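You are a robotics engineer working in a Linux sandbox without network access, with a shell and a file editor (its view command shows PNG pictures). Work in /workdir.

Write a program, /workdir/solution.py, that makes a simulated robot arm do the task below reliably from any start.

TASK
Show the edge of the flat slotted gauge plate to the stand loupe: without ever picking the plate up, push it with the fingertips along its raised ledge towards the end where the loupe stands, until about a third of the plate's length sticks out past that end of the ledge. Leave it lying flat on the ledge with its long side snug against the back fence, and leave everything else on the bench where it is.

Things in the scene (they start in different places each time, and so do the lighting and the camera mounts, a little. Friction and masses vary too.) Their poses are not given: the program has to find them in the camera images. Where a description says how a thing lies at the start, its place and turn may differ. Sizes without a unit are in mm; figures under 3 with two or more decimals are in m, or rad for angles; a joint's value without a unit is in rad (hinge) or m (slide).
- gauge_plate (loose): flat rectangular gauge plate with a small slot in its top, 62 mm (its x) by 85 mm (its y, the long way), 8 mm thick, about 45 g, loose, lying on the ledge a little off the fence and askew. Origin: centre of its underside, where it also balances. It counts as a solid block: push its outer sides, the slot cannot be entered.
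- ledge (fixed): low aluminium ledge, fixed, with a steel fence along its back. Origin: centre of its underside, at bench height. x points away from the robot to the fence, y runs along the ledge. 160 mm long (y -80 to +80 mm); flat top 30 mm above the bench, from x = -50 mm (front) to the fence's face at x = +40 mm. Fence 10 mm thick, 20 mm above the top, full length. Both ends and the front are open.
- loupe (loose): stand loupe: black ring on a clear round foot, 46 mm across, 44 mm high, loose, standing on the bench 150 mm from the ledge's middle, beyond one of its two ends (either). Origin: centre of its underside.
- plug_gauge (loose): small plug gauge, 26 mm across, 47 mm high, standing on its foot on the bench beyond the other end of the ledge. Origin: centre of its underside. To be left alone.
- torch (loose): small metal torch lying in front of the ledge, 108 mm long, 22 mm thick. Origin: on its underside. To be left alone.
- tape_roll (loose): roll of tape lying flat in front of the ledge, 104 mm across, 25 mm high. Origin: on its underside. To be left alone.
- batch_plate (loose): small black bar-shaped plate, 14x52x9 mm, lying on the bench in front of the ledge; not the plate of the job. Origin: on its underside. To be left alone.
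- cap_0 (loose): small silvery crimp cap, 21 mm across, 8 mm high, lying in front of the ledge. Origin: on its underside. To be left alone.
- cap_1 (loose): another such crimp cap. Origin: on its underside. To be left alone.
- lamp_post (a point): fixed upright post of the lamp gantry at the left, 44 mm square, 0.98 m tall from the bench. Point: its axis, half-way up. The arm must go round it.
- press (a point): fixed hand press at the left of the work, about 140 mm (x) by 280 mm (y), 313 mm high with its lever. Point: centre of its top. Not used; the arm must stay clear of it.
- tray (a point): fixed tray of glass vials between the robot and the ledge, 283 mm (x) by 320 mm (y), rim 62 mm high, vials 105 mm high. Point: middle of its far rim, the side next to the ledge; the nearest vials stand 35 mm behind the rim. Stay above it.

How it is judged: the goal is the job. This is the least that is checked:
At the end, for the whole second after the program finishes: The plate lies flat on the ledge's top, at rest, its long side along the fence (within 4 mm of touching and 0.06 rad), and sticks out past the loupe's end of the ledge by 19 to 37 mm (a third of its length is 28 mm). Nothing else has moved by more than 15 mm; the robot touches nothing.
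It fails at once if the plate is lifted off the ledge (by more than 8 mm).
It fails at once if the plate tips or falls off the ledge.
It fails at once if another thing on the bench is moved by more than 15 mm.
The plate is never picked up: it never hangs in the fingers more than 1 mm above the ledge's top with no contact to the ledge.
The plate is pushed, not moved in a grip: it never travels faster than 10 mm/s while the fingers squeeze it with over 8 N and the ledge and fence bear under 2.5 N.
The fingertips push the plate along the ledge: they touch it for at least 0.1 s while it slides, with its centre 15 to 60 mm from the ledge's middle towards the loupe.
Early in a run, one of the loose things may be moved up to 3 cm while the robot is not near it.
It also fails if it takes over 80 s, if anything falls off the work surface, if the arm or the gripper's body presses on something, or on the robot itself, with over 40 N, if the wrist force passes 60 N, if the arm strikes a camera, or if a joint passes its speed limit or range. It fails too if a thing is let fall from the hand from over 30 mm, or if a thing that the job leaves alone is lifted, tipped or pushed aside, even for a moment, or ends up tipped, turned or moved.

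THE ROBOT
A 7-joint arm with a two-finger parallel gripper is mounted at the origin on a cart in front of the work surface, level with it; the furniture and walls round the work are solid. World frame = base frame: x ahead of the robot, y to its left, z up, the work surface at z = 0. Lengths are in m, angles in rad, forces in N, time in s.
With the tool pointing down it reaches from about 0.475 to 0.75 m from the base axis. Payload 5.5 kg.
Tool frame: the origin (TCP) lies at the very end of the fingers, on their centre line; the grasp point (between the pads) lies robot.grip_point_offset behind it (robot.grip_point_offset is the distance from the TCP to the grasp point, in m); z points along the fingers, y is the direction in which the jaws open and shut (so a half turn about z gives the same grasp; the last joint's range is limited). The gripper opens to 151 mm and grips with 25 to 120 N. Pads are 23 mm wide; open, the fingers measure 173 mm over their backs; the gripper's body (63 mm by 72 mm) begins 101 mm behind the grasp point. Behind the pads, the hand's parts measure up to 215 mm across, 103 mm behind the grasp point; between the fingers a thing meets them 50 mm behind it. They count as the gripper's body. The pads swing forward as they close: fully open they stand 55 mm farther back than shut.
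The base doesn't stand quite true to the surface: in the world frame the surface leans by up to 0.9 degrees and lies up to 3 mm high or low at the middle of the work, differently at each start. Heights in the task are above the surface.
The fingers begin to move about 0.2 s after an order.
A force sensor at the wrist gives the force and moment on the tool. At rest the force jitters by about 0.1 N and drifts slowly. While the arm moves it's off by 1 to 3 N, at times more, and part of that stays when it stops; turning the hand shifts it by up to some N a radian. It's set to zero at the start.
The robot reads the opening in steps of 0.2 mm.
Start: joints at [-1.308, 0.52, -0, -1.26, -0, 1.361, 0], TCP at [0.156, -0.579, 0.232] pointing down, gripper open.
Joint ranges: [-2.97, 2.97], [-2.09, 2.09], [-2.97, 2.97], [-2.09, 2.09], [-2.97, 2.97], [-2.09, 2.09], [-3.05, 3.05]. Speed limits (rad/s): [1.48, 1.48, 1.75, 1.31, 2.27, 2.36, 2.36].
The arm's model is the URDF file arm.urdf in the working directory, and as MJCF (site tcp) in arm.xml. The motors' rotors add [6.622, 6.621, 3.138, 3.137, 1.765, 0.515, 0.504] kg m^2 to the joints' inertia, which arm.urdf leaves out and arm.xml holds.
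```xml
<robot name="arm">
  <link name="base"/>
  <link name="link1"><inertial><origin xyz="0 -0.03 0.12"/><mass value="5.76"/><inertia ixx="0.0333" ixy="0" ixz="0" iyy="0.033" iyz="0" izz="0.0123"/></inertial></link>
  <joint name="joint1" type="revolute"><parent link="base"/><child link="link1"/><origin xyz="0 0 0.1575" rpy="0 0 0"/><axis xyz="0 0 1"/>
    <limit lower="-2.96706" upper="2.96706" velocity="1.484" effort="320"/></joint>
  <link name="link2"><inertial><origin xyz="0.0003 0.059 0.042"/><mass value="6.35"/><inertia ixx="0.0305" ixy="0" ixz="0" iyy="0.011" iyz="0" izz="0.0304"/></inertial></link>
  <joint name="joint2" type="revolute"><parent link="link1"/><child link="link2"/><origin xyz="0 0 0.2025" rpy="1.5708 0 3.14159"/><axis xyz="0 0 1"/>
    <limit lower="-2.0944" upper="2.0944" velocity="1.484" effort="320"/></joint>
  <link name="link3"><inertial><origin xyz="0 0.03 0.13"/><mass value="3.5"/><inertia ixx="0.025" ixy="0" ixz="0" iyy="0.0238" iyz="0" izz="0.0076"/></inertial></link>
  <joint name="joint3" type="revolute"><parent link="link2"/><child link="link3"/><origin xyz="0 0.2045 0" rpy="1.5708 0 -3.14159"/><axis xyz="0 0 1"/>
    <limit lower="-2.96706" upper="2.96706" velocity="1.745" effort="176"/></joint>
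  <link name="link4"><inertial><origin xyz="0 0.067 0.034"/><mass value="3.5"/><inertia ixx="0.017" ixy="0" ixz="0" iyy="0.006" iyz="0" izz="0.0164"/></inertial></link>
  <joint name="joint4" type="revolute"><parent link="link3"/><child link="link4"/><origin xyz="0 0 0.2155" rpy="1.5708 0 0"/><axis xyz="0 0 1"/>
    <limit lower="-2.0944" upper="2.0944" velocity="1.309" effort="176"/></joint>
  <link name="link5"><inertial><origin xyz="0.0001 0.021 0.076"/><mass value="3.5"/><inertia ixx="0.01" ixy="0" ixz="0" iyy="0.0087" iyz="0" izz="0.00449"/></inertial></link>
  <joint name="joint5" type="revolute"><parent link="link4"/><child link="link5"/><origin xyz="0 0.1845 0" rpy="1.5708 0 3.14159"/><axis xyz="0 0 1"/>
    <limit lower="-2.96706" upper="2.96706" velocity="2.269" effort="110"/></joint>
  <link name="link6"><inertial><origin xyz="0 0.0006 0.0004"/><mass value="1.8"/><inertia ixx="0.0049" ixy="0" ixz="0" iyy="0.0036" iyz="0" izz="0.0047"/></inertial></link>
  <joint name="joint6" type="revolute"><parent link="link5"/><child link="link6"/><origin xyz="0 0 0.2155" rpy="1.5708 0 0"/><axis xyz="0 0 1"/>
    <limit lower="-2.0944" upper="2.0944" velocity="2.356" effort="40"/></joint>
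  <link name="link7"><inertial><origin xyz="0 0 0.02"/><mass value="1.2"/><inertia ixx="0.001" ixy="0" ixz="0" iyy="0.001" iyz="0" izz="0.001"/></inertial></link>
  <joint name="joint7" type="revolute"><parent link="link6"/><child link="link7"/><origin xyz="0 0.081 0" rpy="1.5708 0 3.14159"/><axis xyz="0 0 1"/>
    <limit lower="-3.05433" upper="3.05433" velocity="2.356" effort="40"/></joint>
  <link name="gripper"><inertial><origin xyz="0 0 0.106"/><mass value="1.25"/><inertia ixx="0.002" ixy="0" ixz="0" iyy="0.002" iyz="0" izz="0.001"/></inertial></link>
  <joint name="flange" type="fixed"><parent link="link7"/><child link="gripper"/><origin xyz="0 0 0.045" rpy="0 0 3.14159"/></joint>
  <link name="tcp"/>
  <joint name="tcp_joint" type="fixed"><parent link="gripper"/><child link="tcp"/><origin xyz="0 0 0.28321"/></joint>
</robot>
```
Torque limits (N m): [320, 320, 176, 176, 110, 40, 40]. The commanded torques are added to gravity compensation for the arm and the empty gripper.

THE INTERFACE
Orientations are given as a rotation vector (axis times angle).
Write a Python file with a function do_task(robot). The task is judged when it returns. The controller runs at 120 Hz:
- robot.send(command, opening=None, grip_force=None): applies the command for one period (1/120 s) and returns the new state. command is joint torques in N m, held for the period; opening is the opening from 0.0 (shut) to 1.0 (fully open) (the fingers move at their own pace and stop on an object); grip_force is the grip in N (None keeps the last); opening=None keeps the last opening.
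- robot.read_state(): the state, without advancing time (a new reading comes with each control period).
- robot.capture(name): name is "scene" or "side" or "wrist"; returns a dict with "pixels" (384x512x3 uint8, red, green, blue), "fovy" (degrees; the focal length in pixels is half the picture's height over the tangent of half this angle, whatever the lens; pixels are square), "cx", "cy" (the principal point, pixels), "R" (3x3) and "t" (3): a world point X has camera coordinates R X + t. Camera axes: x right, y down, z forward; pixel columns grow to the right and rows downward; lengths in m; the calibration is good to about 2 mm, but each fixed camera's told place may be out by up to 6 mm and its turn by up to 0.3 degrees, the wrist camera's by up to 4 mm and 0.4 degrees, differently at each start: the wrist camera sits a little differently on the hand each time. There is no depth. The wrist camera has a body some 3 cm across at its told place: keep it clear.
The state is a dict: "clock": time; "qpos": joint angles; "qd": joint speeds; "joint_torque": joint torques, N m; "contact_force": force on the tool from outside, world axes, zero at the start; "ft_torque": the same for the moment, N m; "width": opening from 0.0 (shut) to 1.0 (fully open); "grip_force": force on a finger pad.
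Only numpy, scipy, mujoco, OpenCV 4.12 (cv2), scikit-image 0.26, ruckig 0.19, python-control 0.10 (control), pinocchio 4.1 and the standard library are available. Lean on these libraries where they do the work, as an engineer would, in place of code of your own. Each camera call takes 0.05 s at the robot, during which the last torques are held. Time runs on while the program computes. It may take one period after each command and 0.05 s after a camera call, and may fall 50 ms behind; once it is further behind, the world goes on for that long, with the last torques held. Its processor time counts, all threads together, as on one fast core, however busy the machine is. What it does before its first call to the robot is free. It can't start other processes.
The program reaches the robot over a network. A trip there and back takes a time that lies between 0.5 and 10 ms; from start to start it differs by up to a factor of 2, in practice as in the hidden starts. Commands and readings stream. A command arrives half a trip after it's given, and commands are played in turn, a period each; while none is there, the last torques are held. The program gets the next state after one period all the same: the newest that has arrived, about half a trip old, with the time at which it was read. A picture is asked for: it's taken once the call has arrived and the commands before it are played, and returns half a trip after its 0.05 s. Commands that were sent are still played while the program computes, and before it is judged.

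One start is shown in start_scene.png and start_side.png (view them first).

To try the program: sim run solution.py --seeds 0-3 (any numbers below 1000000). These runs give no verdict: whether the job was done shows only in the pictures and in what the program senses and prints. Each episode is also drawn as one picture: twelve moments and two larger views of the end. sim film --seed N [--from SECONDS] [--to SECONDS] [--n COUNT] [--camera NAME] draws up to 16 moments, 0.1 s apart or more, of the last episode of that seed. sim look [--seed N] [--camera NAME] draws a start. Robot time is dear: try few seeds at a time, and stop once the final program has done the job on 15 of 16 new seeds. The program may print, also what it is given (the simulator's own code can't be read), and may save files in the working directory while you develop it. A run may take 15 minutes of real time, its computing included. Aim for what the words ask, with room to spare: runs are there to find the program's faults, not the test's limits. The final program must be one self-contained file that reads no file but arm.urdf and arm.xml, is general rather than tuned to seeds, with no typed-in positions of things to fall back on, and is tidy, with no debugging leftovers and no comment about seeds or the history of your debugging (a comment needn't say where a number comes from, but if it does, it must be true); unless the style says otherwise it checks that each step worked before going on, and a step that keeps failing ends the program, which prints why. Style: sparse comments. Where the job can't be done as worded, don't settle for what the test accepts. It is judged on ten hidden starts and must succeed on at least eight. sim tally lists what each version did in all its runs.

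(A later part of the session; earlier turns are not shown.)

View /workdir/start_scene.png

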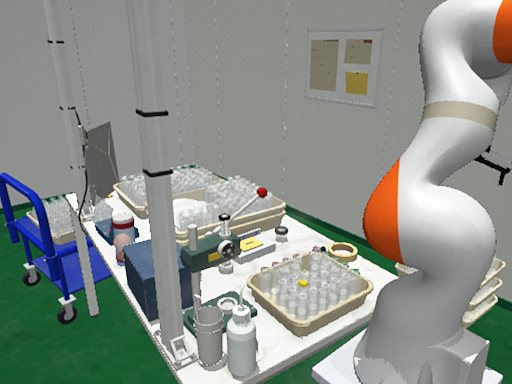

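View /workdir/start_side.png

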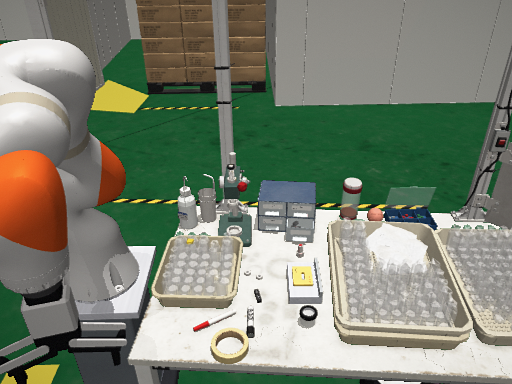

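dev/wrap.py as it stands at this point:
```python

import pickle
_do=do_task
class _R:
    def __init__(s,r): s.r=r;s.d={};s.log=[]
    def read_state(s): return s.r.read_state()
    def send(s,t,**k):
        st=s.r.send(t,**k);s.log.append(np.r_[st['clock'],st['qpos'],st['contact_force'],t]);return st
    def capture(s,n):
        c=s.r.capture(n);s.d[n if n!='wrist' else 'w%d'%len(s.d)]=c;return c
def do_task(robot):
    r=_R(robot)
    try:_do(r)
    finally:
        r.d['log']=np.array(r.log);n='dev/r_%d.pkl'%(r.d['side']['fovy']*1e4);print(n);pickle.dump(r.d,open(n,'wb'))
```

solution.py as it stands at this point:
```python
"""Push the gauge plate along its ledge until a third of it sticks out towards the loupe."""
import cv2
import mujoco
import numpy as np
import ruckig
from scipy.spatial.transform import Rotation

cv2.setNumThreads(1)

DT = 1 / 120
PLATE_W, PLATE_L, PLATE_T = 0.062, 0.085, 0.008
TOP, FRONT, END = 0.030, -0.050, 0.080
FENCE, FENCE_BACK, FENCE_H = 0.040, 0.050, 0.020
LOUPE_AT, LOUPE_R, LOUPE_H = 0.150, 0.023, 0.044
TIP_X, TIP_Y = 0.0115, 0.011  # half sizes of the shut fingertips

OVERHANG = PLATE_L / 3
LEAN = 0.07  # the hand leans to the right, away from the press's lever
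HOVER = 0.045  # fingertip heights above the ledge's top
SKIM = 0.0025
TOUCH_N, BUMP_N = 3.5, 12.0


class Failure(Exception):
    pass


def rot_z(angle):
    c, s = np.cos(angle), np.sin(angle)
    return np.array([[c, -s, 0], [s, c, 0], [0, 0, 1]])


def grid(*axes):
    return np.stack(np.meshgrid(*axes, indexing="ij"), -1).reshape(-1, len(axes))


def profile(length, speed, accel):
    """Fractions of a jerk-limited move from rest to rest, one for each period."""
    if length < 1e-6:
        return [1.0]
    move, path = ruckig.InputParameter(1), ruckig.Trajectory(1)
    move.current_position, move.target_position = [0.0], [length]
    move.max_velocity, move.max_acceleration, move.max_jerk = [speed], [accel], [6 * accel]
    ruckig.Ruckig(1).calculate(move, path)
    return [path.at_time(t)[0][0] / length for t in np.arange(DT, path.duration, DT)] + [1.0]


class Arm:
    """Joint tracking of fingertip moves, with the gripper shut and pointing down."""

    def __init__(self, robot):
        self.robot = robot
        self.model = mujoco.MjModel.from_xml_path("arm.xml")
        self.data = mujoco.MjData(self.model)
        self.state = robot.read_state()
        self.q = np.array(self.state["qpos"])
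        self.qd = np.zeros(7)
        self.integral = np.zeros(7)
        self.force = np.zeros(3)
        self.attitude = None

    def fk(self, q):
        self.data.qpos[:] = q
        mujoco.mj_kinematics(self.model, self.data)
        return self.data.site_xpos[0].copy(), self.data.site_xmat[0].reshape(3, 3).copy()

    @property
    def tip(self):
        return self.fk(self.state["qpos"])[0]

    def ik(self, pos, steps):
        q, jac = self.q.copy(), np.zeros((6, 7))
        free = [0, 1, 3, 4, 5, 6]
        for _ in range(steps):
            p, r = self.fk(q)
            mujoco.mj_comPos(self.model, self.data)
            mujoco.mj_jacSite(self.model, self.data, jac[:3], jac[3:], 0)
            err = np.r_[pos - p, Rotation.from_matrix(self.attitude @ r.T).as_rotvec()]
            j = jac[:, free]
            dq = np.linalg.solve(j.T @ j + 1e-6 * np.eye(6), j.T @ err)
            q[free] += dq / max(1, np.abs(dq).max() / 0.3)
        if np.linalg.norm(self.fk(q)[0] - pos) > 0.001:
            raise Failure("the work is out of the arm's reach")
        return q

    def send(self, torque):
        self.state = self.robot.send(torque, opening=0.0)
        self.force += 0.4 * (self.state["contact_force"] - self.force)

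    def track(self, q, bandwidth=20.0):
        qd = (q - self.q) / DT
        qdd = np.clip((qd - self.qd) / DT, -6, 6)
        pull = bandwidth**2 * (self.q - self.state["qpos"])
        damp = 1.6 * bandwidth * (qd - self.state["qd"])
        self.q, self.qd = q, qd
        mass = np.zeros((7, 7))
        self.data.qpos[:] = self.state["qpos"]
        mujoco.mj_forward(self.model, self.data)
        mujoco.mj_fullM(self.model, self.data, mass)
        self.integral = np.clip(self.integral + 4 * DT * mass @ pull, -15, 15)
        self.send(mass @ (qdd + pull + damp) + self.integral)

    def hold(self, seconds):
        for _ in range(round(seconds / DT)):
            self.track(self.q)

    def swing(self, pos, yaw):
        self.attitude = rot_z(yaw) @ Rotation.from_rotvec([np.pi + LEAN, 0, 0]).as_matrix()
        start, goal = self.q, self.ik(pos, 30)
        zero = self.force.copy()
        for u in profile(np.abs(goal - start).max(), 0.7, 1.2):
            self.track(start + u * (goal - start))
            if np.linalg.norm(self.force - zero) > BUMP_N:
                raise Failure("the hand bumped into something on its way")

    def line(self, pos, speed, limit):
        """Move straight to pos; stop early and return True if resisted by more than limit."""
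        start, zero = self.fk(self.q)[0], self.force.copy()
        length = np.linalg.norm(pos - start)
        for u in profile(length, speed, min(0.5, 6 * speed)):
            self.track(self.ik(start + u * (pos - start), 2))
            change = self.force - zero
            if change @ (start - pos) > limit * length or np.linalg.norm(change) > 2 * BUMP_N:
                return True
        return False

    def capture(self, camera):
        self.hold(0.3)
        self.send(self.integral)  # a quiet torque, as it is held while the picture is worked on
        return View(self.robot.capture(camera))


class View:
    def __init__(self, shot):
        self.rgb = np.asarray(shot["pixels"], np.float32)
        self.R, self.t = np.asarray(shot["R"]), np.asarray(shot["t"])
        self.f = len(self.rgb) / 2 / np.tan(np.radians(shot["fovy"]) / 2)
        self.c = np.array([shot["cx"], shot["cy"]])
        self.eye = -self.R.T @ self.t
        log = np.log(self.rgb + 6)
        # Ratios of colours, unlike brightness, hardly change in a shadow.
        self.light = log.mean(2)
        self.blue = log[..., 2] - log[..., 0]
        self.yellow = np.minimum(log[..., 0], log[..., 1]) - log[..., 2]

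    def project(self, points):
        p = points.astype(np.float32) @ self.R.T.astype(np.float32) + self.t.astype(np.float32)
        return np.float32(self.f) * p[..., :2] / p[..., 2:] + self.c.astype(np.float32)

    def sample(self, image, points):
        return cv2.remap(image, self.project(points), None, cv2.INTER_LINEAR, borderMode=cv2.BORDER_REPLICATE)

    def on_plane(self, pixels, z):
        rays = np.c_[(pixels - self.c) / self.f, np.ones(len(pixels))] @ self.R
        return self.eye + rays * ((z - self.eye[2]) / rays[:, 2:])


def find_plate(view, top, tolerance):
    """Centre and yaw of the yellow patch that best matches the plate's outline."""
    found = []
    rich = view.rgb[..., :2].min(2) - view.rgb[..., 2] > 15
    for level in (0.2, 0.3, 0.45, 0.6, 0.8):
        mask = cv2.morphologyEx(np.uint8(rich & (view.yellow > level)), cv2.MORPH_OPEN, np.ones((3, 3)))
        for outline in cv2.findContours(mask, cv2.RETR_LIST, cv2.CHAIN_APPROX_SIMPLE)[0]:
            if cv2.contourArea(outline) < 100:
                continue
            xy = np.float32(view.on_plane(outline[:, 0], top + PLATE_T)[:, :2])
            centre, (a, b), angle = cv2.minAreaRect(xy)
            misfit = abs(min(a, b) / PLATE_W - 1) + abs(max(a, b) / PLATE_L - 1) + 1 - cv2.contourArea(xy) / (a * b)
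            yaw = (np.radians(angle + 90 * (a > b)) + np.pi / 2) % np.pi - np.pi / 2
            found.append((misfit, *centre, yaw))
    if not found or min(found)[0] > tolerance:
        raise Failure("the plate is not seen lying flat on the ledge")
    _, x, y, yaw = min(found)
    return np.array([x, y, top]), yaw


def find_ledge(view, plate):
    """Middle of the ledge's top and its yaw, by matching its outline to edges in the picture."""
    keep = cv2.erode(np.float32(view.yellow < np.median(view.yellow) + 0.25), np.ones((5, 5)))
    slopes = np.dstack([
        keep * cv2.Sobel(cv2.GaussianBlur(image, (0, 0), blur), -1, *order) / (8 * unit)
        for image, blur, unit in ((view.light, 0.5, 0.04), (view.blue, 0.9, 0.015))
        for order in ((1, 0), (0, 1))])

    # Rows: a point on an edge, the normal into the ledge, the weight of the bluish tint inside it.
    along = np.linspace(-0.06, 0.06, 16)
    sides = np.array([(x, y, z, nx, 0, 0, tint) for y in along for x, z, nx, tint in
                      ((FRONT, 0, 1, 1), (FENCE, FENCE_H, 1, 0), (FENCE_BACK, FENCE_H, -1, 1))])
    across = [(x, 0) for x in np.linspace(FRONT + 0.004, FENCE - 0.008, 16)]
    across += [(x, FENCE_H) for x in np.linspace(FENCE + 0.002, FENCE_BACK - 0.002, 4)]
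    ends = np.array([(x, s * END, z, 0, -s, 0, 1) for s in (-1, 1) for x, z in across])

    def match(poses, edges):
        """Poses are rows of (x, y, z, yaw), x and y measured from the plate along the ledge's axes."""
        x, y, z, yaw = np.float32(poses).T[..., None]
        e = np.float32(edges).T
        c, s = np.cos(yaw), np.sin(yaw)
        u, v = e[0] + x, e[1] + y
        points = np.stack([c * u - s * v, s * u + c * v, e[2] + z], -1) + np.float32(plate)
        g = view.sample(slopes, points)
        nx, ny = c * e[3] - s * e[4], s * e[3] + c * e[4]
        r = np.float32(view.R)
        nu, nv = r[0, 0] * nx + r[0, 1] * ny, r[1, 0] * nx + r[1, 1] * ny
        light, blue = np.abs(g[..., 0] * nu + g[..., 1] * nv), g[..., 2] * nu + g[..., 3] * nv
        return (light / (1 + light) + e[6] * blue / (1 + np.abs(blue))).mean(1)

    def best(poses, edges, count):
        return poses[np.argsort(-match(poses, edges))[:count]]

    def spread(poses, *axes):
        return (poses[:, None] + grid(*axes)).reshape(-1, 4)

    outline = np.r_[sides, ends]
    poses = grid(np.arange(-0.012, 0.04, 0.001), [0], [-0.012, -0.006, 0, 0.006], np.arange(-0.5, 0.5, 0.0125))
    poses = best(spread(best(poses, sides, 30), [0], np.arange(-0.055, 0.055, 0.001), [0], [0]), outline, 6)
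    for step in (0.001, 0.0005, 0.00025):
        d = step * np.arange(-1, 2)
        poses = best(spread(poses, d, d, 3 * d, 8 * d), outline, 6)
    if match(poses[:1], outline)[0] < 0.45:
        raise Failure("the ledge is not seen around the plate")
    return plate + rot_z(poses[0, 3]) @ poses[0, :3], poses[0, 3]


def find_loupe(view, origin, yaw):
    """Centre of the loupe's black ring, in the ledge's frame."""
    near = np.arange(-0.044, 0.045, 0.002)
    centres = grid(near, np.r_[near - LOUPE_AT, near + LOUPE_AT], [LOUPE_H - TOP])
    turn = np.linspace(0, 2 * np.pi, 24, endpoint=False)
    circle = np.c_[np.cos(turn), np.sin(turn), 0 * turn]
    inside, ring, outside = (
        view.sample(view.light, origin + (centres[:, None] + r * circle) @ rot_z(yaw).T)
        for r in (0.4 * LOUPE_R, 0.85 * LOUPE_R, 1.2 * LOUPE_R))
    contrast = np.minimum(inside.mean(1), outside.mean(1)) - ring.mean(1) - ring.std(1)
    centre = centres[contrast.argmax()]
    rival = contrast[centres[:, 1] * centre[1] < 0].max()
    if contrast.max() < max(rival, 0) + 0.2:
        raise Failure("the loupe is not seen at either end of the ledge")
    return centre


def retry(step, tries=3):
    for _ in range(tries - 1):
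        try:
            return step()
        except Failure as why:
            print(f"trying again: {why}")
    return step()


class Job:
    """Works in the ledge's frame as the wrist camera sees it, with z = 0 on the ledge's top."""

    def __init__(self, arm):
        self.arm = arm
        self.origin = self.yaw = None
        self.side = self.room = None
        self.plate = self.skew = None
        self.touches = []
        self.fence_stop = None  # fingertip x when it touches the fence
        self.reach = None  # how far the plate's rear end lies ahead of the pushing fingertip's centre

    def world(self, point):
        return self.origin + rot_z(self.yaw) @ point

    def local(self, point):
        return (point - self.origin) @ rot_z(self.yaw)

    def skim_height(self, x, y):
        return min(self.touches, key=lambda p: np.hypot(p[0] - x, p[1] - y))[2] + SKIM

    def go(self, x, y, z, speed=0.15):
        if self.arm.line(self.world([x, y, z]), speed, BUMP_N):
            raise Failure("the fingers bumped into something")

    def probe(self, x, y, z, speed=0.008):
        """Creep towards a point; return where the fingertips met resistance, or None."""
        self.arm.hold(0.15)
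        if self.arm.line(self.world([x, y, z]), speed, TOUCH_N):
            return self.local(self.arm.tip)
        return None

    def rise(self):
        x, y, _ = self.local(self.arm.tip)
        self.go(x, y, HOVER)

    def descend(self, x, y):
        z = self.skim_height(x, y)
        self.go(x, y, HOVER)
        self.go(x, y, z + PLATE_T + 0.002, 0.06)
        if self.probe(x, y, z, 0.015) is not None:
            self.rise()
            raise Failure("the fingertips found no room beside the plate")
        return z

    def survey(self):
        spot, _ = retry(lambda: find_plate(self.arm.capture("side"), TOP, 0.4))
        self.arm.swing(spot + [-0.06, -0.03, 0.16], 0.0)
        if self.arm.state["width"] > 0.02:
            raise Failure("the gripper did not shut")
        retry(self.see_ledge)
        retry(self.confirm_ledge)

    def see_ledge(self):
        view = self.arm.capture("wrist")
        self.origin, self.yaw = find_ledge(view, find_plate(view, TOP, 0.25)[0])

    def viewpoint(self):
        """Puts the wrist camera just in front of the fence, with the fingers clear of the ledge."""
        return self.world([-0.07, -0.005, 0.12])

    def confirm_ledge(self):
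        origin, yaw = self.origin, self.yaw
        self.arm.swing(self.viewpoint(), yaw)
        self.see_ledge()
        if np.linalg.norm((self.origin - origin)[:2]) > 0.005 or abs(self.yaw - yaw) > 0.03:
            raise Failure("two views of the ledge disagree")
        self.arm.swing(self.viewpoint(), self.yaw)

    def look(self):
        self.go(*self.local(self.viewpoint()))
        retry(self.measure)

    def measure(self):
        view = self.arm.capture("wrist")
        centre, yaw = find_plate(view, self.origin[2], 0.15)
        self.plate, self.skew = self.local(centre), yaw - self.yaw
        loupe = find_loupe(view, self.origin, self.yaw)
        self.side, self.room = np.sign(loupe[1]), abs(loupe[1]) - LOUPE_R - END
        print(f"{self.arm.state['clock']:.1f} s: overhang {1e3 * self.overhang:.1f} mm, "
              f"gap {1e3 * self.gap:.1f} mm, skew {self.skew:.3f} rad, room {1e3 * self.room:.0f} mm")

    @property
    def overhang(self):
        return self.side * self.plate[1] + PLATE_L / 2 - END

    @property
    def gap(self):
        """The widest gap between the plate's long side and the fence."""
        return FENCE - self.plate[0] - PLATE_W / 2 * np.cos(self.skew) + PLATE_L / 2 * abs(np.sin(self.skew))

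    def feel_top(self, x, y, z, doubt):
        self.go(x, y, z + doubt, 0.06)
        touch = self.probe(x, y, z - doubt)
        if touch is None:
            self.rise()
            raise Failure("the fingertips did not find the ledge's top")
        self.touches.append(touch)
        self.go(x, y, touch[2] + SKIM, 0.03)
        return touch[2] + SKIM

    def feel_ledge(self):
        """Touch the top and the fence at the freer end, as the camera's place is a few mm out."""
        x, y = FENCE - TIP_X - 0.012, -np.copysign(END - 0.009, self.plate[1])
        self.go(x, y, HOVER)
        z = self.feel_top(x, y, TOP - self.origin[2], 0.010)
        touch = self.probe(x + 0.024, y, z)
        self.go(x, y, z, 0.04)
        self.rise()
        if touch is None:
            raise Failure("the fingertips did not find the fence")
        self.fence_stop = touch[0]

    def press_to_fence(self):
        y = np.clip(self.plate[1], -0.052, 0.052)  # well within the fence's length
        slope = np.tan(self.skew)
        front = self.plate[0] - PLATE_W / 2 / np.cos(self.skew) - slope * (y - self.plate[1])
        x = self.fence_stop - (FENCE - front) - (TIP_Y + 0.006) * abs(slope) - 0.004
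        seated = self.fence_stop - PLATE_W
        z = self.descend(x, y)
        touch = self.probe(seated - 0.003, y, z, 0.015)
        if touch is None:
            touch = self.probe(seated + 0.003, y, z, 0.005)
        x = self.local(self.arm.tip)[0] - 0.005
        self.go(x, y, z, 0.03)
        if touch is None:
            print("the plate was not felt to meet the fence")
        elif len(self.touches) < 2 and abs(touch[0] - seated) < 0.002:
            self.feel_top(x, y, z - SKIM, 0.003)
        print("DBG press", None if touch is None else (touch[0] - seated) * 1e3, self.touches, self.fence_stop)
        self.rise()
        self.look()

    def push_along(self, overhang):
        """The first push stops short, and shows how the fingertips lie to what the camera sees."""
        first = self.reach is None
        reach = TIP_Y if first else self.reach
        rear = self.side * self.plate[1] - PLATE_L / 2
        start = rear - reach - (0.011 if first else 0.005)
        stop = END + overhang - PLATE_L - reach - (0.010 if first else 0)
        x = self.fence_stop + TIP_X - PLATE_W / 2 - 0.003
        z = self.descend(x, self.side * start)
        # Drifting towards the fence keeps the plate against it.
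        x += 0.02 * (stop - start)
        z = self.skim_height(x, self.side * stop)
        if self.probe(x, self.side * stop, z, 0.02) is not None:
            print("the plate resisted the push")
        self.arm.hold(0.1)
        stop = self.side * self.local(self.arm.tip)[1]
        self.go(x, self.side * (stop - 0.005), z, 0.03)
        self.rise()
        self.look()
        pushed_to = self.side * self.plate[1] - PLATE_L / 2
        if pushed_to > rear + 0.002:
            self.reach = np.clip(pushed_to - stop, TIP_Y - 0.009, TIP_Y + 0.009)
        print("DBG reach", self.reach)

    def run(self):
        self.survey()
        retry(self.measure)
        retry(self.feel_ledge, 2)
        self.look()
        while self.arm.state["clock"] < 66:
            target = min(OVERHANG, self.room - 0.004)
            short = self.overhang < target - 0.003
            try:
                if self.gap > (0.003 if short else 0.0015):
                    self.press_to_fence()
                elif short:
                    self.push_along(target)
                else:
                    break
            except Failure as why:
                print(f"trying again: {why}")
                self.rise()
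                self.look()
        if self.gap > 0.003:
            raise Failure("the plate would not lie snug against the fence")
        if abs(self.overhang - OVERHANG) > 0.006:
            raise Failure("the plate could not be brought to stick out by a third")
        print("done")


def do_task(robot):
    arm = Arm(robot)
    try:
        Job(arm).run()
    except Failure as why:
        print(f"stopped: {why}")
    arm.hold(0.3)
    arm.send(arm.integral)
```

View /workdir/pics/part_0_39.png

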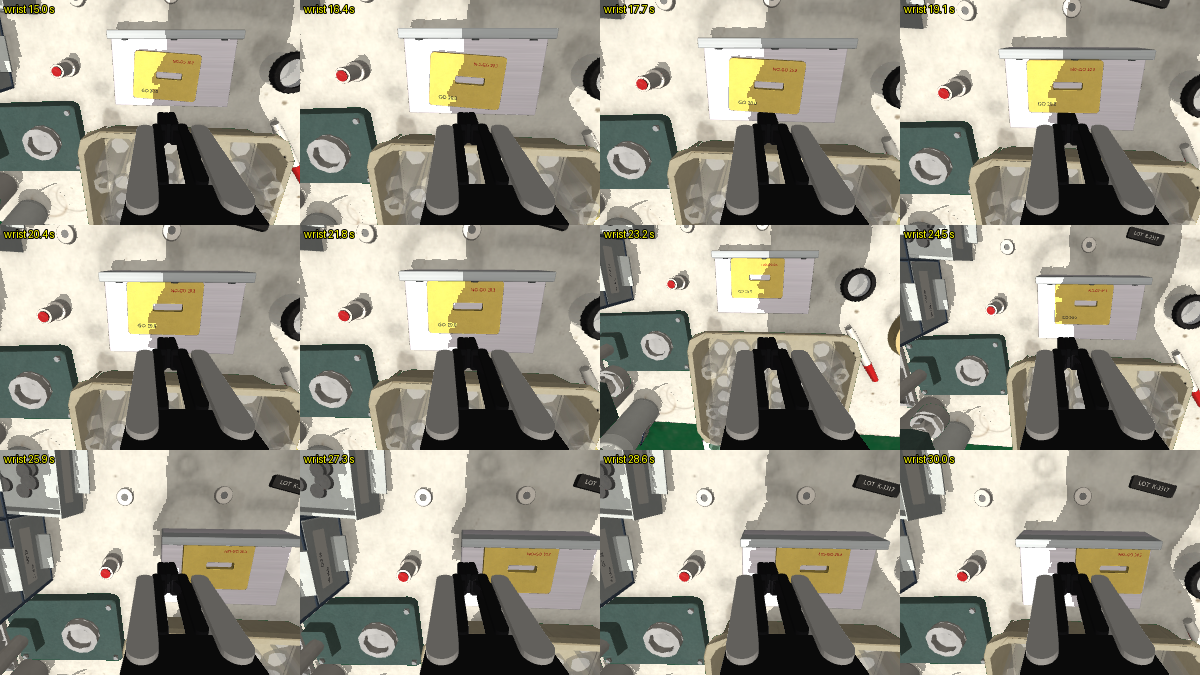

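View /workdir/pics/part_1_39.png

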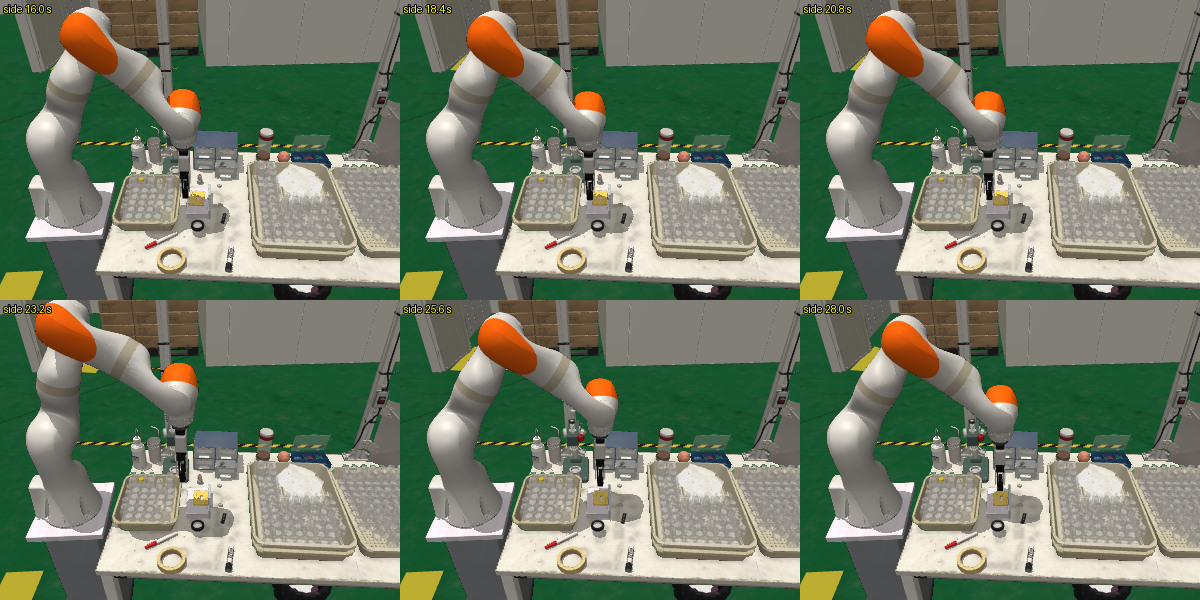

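```bash
cd /workdir; python - <<'E'
s=open('solution.py').read()
def rep(a,b):
    global s
    assert s.count(a)==1,a
    s=s.replace(a,b)
rep('''def retry(step, tries=3):
    for _ in range(tries - 1):
        try:
            return step()
        except Failure as why:
            print(f"trying again: {why}")
    return step()
''','''def retry(step, recover=lambda: None):
    for _ in range(2):
        try:
            return step()
        except Failure as why:
            print(f"trying again: {why}")
            recover()
    return step()
''')
rep('''    def rise(self):
        x, y, _ = self.local(self.arm.tip)
        self.go(x, y, HOVER)

    def descend(self, x, y):
        z = self.skim_height(x, y)
        self.go(x, y, HOVER)
''','''    def travel(self, x, y, z=HOVER):
        """Rise and cross over; the left end is reached by way of the middle, clear of the press."""
        here = self.local(self.arm.tip)
        if here[2] < HOVER - 0.002:
            self.go(here[0], here[1], HOVER)
        if max(here[1], y) > 0.03:
            self.go(max(here[0], x), 0.0, HOVER + 0.02)
        self.go(x, y, z)

    def descend(self, x, y):
        z = self.skim_height(x, y)
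        self.travel(x, y)
''')
rep('''            self.rise()
            raise Failure("the fingertips found no''','''            raise Failure("the fingertips found no''')
rep('''            self.rise()
            raise Failure("the fingertips did not find the ledge''','''            raise Failure("the fingertips did not find the ledge''')
rep('''    def viewpoint(self):
        """Puts the wrist camera just in front of the fence, with the fingers clear of the ledge."""
        return self.world([-0.07, -0.005, 0.12])

''','')
rep("SKIM = 0.0025\n","SKIM = 0.0025\nVIEWPOINT = (-0.07, -0.01, 0.12)  # fingertip place that puts the wrist camera just before the fence\n")
rep("self.go(*self.local(self.viewpoint()))","self.travel(*VIEWPOINT)")
s=s.replace("self.viewpoint()","self.world(VIEWPOINT)")
rep("TOUCH_N, BUMP_N = 3.5, 12.0\n","TOUCH_N, BUMP_N = 3.5, 12.0\nLAST_START = 64.0  # s; no push begins after this\n")
rep("        self.touches = []\n","        self.touches = []\n        self.seated = False  # felt against the fence since the last push along it\n")
a=s.index("    def feel_ledge(self)");b=s.index("def do_task")
s=s[:a]+'''    def feel_ledge(self):
        """Touch the top and the fence at the freer end, as the camera's place is a few mm out."""
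        self.touches, plate = [], self.plate
        x, y = FENCE - TIP_X - 0.012, -np.copysign(END - 0.009, plate[1])
        self.travel(x, y)
        z = self.feel_top(x, y, TOP - self.origin[2], 0.010)
        touch = self.probe(x + 0.024, y, z)
        self.go(x, y, z, 0.04)
        if touch is None:
            raise Failure("the fingertips did not find the fence")
        self.fence_stop = touch[0]
        self.look()
        if np.linalg.norm(self.plate - plate) > 0.003:
            raise Failure("the plate moved while the ledge was being felt")

    def press_to_fence(self):
        y = np.clip(self.plate[1], -0.045, 0.045)  # well within the fence's length
        slope = np.tan(self.skew)
        front = self.plate[0] - PLATE_W / 2 / np.cos(self.skew) - slope * (y - self.plate[1])
        x = self.fence_stop - (FENCE - front) - (TIP_Y + 0.006) * abs(slope) - 0.004
        seat = self.fence_stop - PLATE_W
        z = self.descend(x, y)
        touch = self.probe(seat - 0.003, y, z, 0.015)
        if touch is None:
            touch = self.probe(seat + 0.003, y, z, 0.005)
        x = self.local(self.arm.tip)[0] - 0.005
        self.go(x, y, z, 0.03)
        self.seated = touch is not None and abs(touch[0] - seat) < 0.002
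        if self.seated and len(self.touches) < 2:
            self.feel_top(x, y, z - SKIM, 0.003)
        self.look()
        if self.gap > 0.003:
            raise Failure("the plate does not lie snug against the fence")

    def push_along(self, overhang):
        """The first push stops short, and shows how the fingertips lie to what the camera sees."""
        first = self.reach is None
        reach = TIP_Y if first else self.reach
        rear = self.side * self.plate[1] - PLATE_L / 2
        start = rear - reach - (0.011 if first else 0.005)
        stop = END + overhang - PLATE_L - reach - (0.010 if first else 0)
        x = self.fence_stop + TIP_X - PLATE_W / 2 - 0.003
        self.descend(x, self.side * start)
        self.seated = False
        x += 0.02 * (stop - start)  # drifting towards the fence keeps the plate against it
        z = self.skim_height(x, self.side * stop)
        blocked = self.probe(x, self.side * stop, z, 0.02) is not None
        stop = self.side * self.local(self.arm.tip)[1]
        self.go(x, self.side * (stop - 0.005), z, 0.03)
        if blocked:
            raise Failure("the push along the ledge was blocked")
        self.look()
        pushed_to = self.side * self.plate[1] - PLATE_L / 2
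        if pushed_to > rear + 0.001:
            self.reach = np.clip(pushed_to - stop, TIP_Y - 0.009, TIP_Y + 0.009)
        elif first:
            self.reach = TIP_Y
        else:
            raise Failure("the plate did not slide along the ledge")

    def advance(self):
        """Make the next push that is needed; return False if there is none, or no time for it."""
        target = min(OVERHANG, self.room - 0.004)
        short = self.overhang < target - 0.003
        if self.arm.state["clock"] > LAST_START:
            return False
        if self.gap > (0.003 if short or self.seated else 0.0015):
            self.press_to_fence()
        elif short:
            self.push_along(target)
        else:
            return False
        return True

    def run(self):
        self.survey()
        retry(self.measure)
        retry(self.feel_ledge, self.look)
        while retry(self.advance, self.look):
            pass
        if self.gap > 0.003:
            raise Failure("time ran out before the plate lay snug against the fence")
        if abs(self.overhang - OVERHANG) > 0.005:
            raise Failure(f"the plate sticks out {1e3 * self.overhang:.0f} mm, not a third of its length; "
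                          f"the loupe leaves {1e3 * self.room:.0f} mm of room")
        print("done")


'''+s[b:]
rep('''        print(f"{self.arm.state['clock']:.1f} s: overhang {1e3 * self.overhang:.1f} mm, "
              f"gap {1e3 * self.gap:.1f} mm, skew {self.skew:.3f} rad, room {1e3 * self.room:.0f} mm")
''','')
rep('''        print("done")''','''        print(f"done: overhang {1e3 * self.overhang:.1f} mm, gap to the fence {1e3 * self.gap:.1f} mm, "
              f"skew {self.skew:.3f} rad")''')
open('solution.py','w').write(s)
w=open('dev/wrap.py').read().replace("r.d['side']['fovy']*1e4","abs(r.d['side']['t'][0])*1e6")
w+='''
_m=Job.measure
def _mm(self):
    _m(self);print(f"{self.arm.state['clock']:.1f} s: over {1e3*self.overhang:.1f} gap {1e3*self.gap:.1f} skew {self.skew:.3f} room {1e3*self.room:.0f} side {self.side} reach {self.reach} fs {self.fence_stop} z {[round(1e3*(t[2]+self.origin[2]),1) for t in self.touches]}")
Job.measure=_mm
'''
open('dev/wrap.py','w').write(w)
E
cat solution.py dev/wrap.py > dev/run.py; for s in 39 53 70 9; do sim run dev/run.py --seeds $s; done
```

```text
seed 39: ran (43.72 s, 0.12 s of it while the program computed)
  peaks (forces smoothed over 0.04 s; joint_speed as a share of its limit): {'wrist_N': 5.2, 'joint_speed': 0.47}
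  printed:
    5.1 s: over -45.5 gap 18.4 skew -0.060 room 47 side -1.0 reach None fs None z []
    14.0 s: over -45.5 gap 18.3 skew -0.059 room 47 side -1.0 reach None fs 0.025948729993151478 z [np.float64(30.4)]
    23.8 s: over -47.5 gap -0.5 skew 0.009 room 47 side -1.0 reach None fs 0.025948729993151478 z [np.float64(30.4), np.float64(30.9)]
    35.0 s: over 20.4 gap -0.6 skew -0.004 room 47 side -1.0 reach None fs 0.025948729993151478 z [np.float64(30.4), np.float64(30.9)]
    42.0 s: over 28.3 gap -0.6 skew 0.000 room 47 side -1.0 reach 0.013135128068713158 fs 0.025948729993151478 z [np.float64(30.4), np.float64(30.9)]
    done: overhang 28.3 mm, gap to the fence -0.6 mm, skew 0.000 rad
    dev/r_545716.pkl
seed 39 drawn, picture: /workdir/pics/film_14_39.png
1 run
seed 53: ran (43.15 s, 0.09 s of it while the program computed)
  peaks (forces smoothed over 0.04 s; joint_speed as a share of its limit): {'wrist_N': 4.53, 'joint_speed': 0.47}
  printed:
    5.1 s: over -42.1 gap 22.9 skew 0.048 room 47 side -1.0 reach None fs None z []
    13.7 s: over -42.1 gap 23.0 skew 0.048 room 47 side -1.0 reach None fs 0.025797218574129904 z [np.float64(32.6)]
    23.6 s: over -40.6 gap -0.0 skew -0.004 room 47 side -1.0 reach None fs 0.025797218574129904 z [np.float64(32.6), np.float64(33.0)]
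    34.4 s: over 18.2 gap -0.3 skew -0.003 room 47 side -1.0 reach None fs 0.025797218574129904 z [np.float64(32.6), np.float64(33.0)]
    41.5 s: over 28.5 gap -0.4 skew 0.009 room 47 side -1.0 reach 0.010868562049141377 fs 0.025797218574129904 z [np.float64(32.6), np.float64(33.0)]
    done: overhang 28.5 mm, gap to the fence -0.4 mm, skew 0.009 rad
    dev/r_542042.pkl
seed 53 drawn, picture: /workdir/pics/film_15_53.png
1 run
seed 70: ran (44.78 s, 0.16 s of it while the program computed)
  peaks (forces smoothed over 0.04 s; joint_speed as a share of its limit): {'wrist_N': 4.14, 'joint_speed': 0.47}
  printed:
    4.9 s: over -43.7 gap 16.1 skew 0.094 room 47 side 1.0 reach None fs None z []
    15.7 s: over -43.7 gap 16.1 skew 0.094 room 47 side 1.0 reach None fs 0.02620894335865633 z [np.float64(28.0)]
    25.7 s: over -47.0 gap 0.1 skew -0.004 room 47 side 1.0 reach None fs 0.02620894335865633 z [np.float64(28.0), np.float64(26.6)]
    36.1 s: over 22.5 gap -0.2 skew -0.002 room 47 side 1.0 reach None fs 0.02620894335865633 z [np.float64(28.0), np.float64(26.6)]
    43.1 s: over 28.6 gap -0.2 skew -0.004 room 47 side 1.0 reach 0.01518817056328638 fs 0.02620894335865633 z [np.float64(28.0), np.float64(26.6)]
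    done: overhang 28.6 mm, gap to the fence -0.2 mm, skew -0.004 rad
    dev/r_547021.pkl
seed 70 drawn, picture: /workdir/pics/film_16_70.png
1 run
seed 9: ran (44.98 s, 0.16 s of it while the program computed)
  peaks (forces smoothed over 0.04 s; joint_speed as a share of its limit): {'wrist_N': 4.23, 'joint_speed': 0.47}
  printed:
    5.1 s: over -48.1 gap 26.6 skew -0.094 room 47 side 1.0 reach None fs None z []
    15.6 s: over -48.1 gap 26.4 skew -0.092 room 47 side 1.0 reach None fs 0.02464871820600614 z [np.float64(28.9)]
    25.8 s: over -45.2 gap 1.2 skew -0.004 room 47 side 1.0 reach None fs 0.02464871820600614 z [np.float64(28.9), np.float64(30.0)]
    36.0 s: over 16.9 gap 0.6 skew -0.001 room 47 side 1.0 reach None fs 0.02464871820600614 z [np.float64(28.9), np.float64(30.0)]
    43.3 s: over 28.4 gap 0.8 skew -0.004 room 47 side 1.0 reach 0.009633350544648204 fs 0.02464871820600614 z [np.float64(28.9), np.float64(30.0)]
    done: overhang 28.4 mm, gap to the fence 0.8 mm, skew -0.004 rad
    dev/r_549552.pkl
seed 9 drawn, picture: /workdir/pics/film_17_9.png
1 run
```

```bash
cd /workdir; python - <<'E'
import pickle,numpy as np,glob
exec(open('solution.py').read())
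for f in sorted(glob.glob('dev/r_5*')):
    d=pickle.load(open(f,'rb'));L=d['log']
    class R:
        def read_state(s): return {'qpos':L[0,1:8]}
    a=Arm(R());F=[a.fk(q) for q in L[:,1:8]];P=np.array([x[0] for x in F]);Rs=np.array([x[1] for x in F])
    b=np.einsum('nji,nj->ni',Rs,np.array([.472,.039,.313])-P)
    dist=np.linalg.norm(np.maximum(np.abs(b[:,:2])-[.0315,.036],0),axis=1)-.016
    i=dist.argmin();print(f,'body-ball',dist[i].round(3),L[i,0].round(1),P[i].round(3))
E
python dev/off.py 'dev/r_5*.pkl' | grep -v '^   \['; python -m pyflakes solution.py 2>/dev/null; sim run solution.py --seeds 100-107
```

```text
dev/r_542042.pkl body-ball 0.044 25.8 [0.564 0.01  0.069]
dev/r_545716.pkl body-ball 0.011 15.1 [ 0.482 -0.008  0.07 ]
dev/r_547021.pkl body-ball 0.189 4.4 [ 0.585 -0.177  0.143]
dev/r_549552.pkl body-ball 0.103 4.5 [ 0.559 -0.092  0.143]
 misfit 0.159dev/r_542042.pkl [560.6 -54.3  30. ]
 misfit 0.038   score 1.19 misfit 0.031 loupe 1.08 -0.0
 misfit 0.032   score 1.18 misfit 0.037 loupe 0.88 -0.01
 misfit 0.03   score 1.2 misfit 0.032 loupe 1.03 -0.01
 misfit 0.03   score 1.2 misfit 0.033 loupe 1.0 -0.01
 misfit 0.03   score 1.1 misfit 0.03 loupe 1.03 -0.0
 misfit 0.033   score 0.96 misfit 0.034 loupe 0.99 -0.01
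 misfit 0.036   score 0.58 misfit 0.036 loupe 1.04 -0.0
 misfit 0.128dev/r_545716.pkl [533.1 -17.1  30. ]
 misfit 0.036   score 1.25 misfit 0.04 loupe 1.66 -0.02
 misfit 0.032   score 1.22 misfit 0.037 loupe 1.78 -0.02
 misfit 0.032   score 1.22 misfit 0.035 loupe 1.76 -0.02
 misfit 0.032   score 1.22 misfit 0.036 loupe 1.82 -0.02
 misfit 0.026   score 1.15 misfit 0.037 loupe 1.77 -0.02
 misfit 0.033   score 0.9 misfit 0.033 loupe 1.91 -0.02
 misfit 0.035   score 0.59 misfit 0.029 loupe 1.72 -0.02
 misfit 0.103dev/r_547021.pkl [ 656.8 -187.    30. ]
 misfit 0.037   score 1.13 misfit 0.04 loupe 1.11 -0.01
 misfit 0.039   score 1.09 misfit 0.038 loupe 1.13 -0.04
 misfit 0.041   score 1.08 misfit 0.036 loupe 1.18 -0.04
 misfit 0.04   score 1.09 misfit 0.036 loupe 1.29 -0.04
 misfit 0.035   score 1.0 misfit 0.033 loupe 1.14 -0.04
 misfit 0.026   score 0.64 misfit 0.048 loupe 1.18 -0.04
 misfit 0.03   score 0.58 misfit 0.031 loupe 1.04 -0.04
 misfit 0.171dev/r_549552.pkl [607.9 -98.7  30. ]
 misfit 0.036   score 1.13 misfit 0.043 loupe 0.84 -0.02
 misfit 0.032   score 1.08 misfit 0.037 loupe 0.86 -0.02
 misfit 0.032   score 1.1 misfit 0.043 loupe 0.88 -0.02
 misfit 0.033   score 1.09 misfit 0.039 loupe 0.9 -0.02
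 misfit 0.027   score 1.04 misfit 0.039 loupe 0.9 -0.01
 misfit 0.035   score 0.94 misfit 0.027 loupe 0.93 -0.01
 misfit 0.037   score 0.59 misfit 0.035 loupe 0.94 -0.01
seed 100: ran (43.77 s, 0.15 s of it while the program computed)
  peaks (forces smoothed over 0.04 s; joint_speed as a share of its limit): {'wrist_N': 4.16, 'joint_speed': 0.47}
  printed:
    done: overhang 28.2 mm, gap to the fence 1.1 mm, skew -0.000 rad
seed 101: ran (44.55 s, 0.14 s of it while the program computed)
  peaks (forces smoothed over 0.04 s; joint_speed as a share of its limit): {'wrist_N': 4.65, 'joint_speed': 0.47}
  printed:
    done: overhang 28.5 mm, gap to the fence 0.7 mm, skew 0.000 rad
seed 102: ran (43.73 s, 0.16 s of it while the program computed)
  peaks (forces smoothed over 0.04 s; joint_speed as a share of its limit): {'wrist_N': 4.18, 'joint_speed': 0.47}
  printed:
    done: overhang 28.5 mm, gap to the fence 0.7 mm, skew -0.004 rad
seed 103: ran (44.78 s, 0.16 s of it while the program computed)
  peaks (forces smoothed over 0.04 s; joint_speed as a share of its limit): {'wrist_N': 4.0, 'joint_speed': 0.47}
  printed:
    done: overhang 28.2 mm, gap to the fence 1.0 mm, skew 0.009 rad
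seed 104: ran (44.11 s, 0.06 s of it while the program computed)
  peaks (forces smoothed over 0.04 s; joint_speed as a share of its limit): {'wrist_N': 4.75, 'joint_speed': 0.47}
  printed:
    done: overhang 28.4 mm, gap to the fence 1.2 mm, skew -0.004 rad
seed 105: ran (44.12 s, 0.14 s of it while the program computed)
  peaks (forces smoothed over 0.04 s; joint_speed as a share of its limit): {'wrist_N': 4.67, 'joint_speed': 0.47}
  printed:
    done: overhang 28.3 mm, gap to the fence 0.7 mm, skew 0.009 rad
seed 106: ran (44.33 s, 0.18 s of it while the program computed)
  peaks (forces smoothed over 0.04 s; joint_speed as a share of its limit): {'wrist_N': 4.16, 'joint_speed': 0.47}
  printed:
    done: overhang 28.3 mm, gap to the fence -0.6 mm, skew -0.001 rad
seed 107: ran (41.68 s, 0.06 s of it while the program computed)
  peaks (forces smoothed over 0.04 s; joint_speed as a share of its limit): {'wrist_N': 4.28, 'joint_speed': 0.47}
  printed:
    done: overhang 28.0 mm, gap to the fence 0.9 mm, skew 0.009 rad
seed 100 drawn, picture: /workdir/pics/film_25_100.png
seed 101 drawn, picture: /workdir/pics/film_25_101.png
seed 102 drawn, picture: /workdir/pics/film_25_102.png
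seed 103 drawn, picture: /workdir/pics/film_25_103.png
seed 104 drawn, picture: /workdir/pics/film_25_104.png
seed 105 drawn, picture: /workdir/pics/film_25_105.png
seed 106 drawn, picture: /workdir/pics/film_25_106.png
seed 107 drawn, picture: /workdir/pics/film_25_107.png
8 run
```

```bash
cd /workdir; sim run solution.py --seeds 108-115 | grep -v drawn; python - <<'E'
import cv2,numpy as np,glob
fs=[glob.glob(f'pics/film_*_{s}.png')[0] for s in range(100,116)]
a=[cv2.imread(f)[675:675+290,40:600] for f in fs]
a=[cv2.resize(x,None,fx=.85,fy=.85,interpolation=cv2.INTER_AREA) for x in a]
cv2.imwrite('/tmp/z.png',np.vstack([np.hstack(a[i:i+4]) for i in range(0,16,4)]))
E
sim tally
```

View /tmp/z.png

```text
seed 108: ran (45.08 s, 0.07 s of it while the program computed)
  peaks (forces smoothed over 0.04 s; joint_speed as a share of its limit): {'wrist_N': 4.56, 'joint_speed': 0.47}
  printed:
    done: overhang 28.5 mm, gap to the fence 0.6 mm, skew 0.003 rad
seed 109: ran (42.9 s, 0.19 s of it while the program computed)
  peaks (forces smoothed over 0.04 s; joint_speed as a share of its limit): {'wrist_N': 4.1, 'joint_speed': 0.47}
  printed:
    done: overhang 28.3 mm, gap to the fence 1.1 mm, skew -0.004 rad
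seed 110: ran (44.08 s, 0.09 s of it while the program computed)
  peaks (forces smoothed over 0.04 s; joint_speed as a share of its limit): {'wrist_N': 4.1, 'joint_speed': 0.47}
  printed:
    done: overhang 28.3 mm, gap to the fence 0.9 mm, skew -0.003 rad
seed 111: ran (44.41 s, 0.05 s of it while the program computed)
  peaks (forces smoothed over 0.04 s; joint_speed as a share of its limit): {'wrist_N': 4.25, 'joint_speed': 0.47}
  printed:
    done: overhang 28.4 mm, gap to the fence -0.3 mm, skew 0.009 rad
seed 112: ran (43.0 s, 0.08 s of it while the program computed)
  peaks (forces smoothed over 0.04 s; joint_speed as a share of its limit): {'wrist_N': 4.17, 'joint_speed': 0.47}
  printed:
    done: overhang 28.4 mm, gap to the fence -1.0 mm, skew -0.005 rad
seed 113: ran (40.65 s, 0.07 s of it while the program computed)
  peaks (forces smoothed over 0.04 s; joint_speed as a share of its limit): {'wrist_N': 4.19, 'joint_speed': 0.47}
  printed:
    done: overhang 28.3 mm, gap to the fence 0.7 mm, skew 0.004 rad
seed 114: ran (41.84 s, 0.15 s of it while the program computed)
  peaks (forces smoothed over 0.04 s; joint_speed as a share of its limit): {'wrist_N': 4.43, 'joint_speed': 0.47}
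  printed:
    done: overhang 28.2 mm, gap to the fence 0.6 mm, skew -0.004 rad
seed 115: ran (43.67 s, 0.05 s of it while the program computed)
  peaks (forces smoothed over 0.04 s; joint_speed as a share of its limit): {'wrist_N': 4.36, 'joint_speed': 0.47}
  printed:
    done: overhang 28.4 mm, gap to the fence 0.3 mm, skew 0.005 rad
8 run
version 1, dev/p0.py: 1 runs, on seeds 1; peak wrist force 0 N, highest fall 0 mm, largest shift of a thing to be left alone 0 mm
version 2, dev/p1.py: 3 runs, on seeds 10-11,14; peak wrist force 0 N, highest fall 0 mm, largest shift of a thing to be left alone 0 mm
version 3, dev/p1.py: 7 runs, on seeds 5-6,8-11,14; peak wrist force 2 N, highest fall 0 mm, largest shift of a thing to be left alone 0 mm
version 4, dev/run.py: 2 runs, on seeds 14,39; peak wrist force 5 N, highest fall 0 mm, largest shift of a thing to be left alone 0 mm
version 5, dev/run.py: 4 runs, on seeds 9,39,53,70; peak wrist force 5 N, highest fall 0 mm, largest shift of a thing to be left alone 0 mm
version 6, solution.py as it stands: 16 runs, on seeds 100-115; peak wrist force 5 N, highest fall 0 mm, largest shift of a thing to be left alone 0 mm
```

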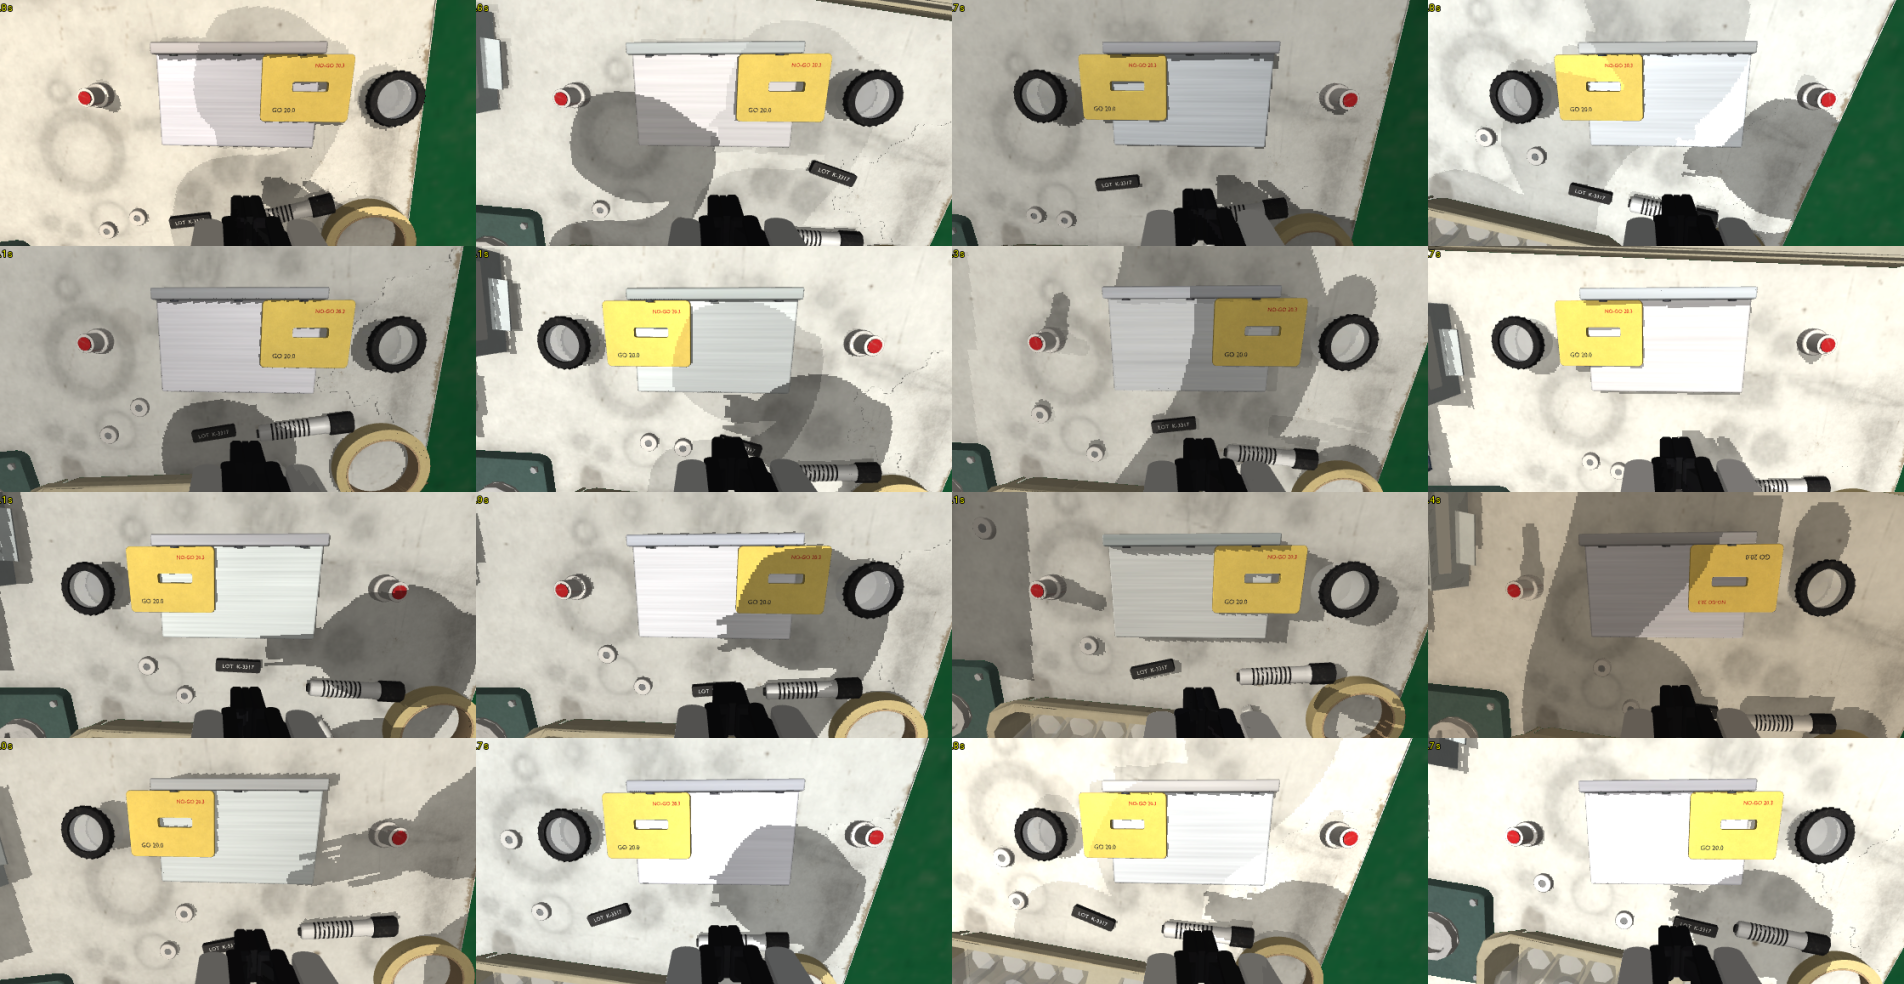

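```bash
cd /workdir; grep -nE 'DBG|pickle|seed|open\(|#|print' solution.py; wc -l solution.py
```

```text
15:TIP_X, TIP_Y = 0.0115, 0.011  # half sizes of the shut fingertips
18:LEAN = 0.07  # the hand leans to the right, away from the press's lever
19:HOVER = 0.045  # fingertip heights above the ledge's top
21:VIEWPOINT = (-0.07, -0.01, 0.12)  # fingertip place that puts the wrist camera just before the fence
23:LAST_START = 64.0  # s; no push begins after this
131:        self.send(self.integral)  # a quiet torque, as it is held while the picture is worked on
143:        # Ratios of colours, unlike brightness, hardly change in a shadow.
188:    # Rows: a point on an edge, the normal into the ledge, the weight of the bluish tint inside it.
249:            print(f"trying again: {why}")
263:        self.seated = False  # felt against the fence since the last push along it
264:        self.fence_stop = None  # fingertip x when it touches the fence
265:        self.reach = None  # how far the plate's rear end lies ahead of the pushing fingertip's centre
369:        y = np.clip(self.plate[1], -0.045, 0.045)  # well within the fence's length
397:        x += 0.02 * (stop - start)  # drifting towards the fence keeps the plate against it
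438:        print(f"done: overhang {1e3 * self.overhang:.1f} mm, gap to the fence {1e3 * self.gap:.1f} mm, "
447:        print(f"stopped: {why}")
449 solution.py
```

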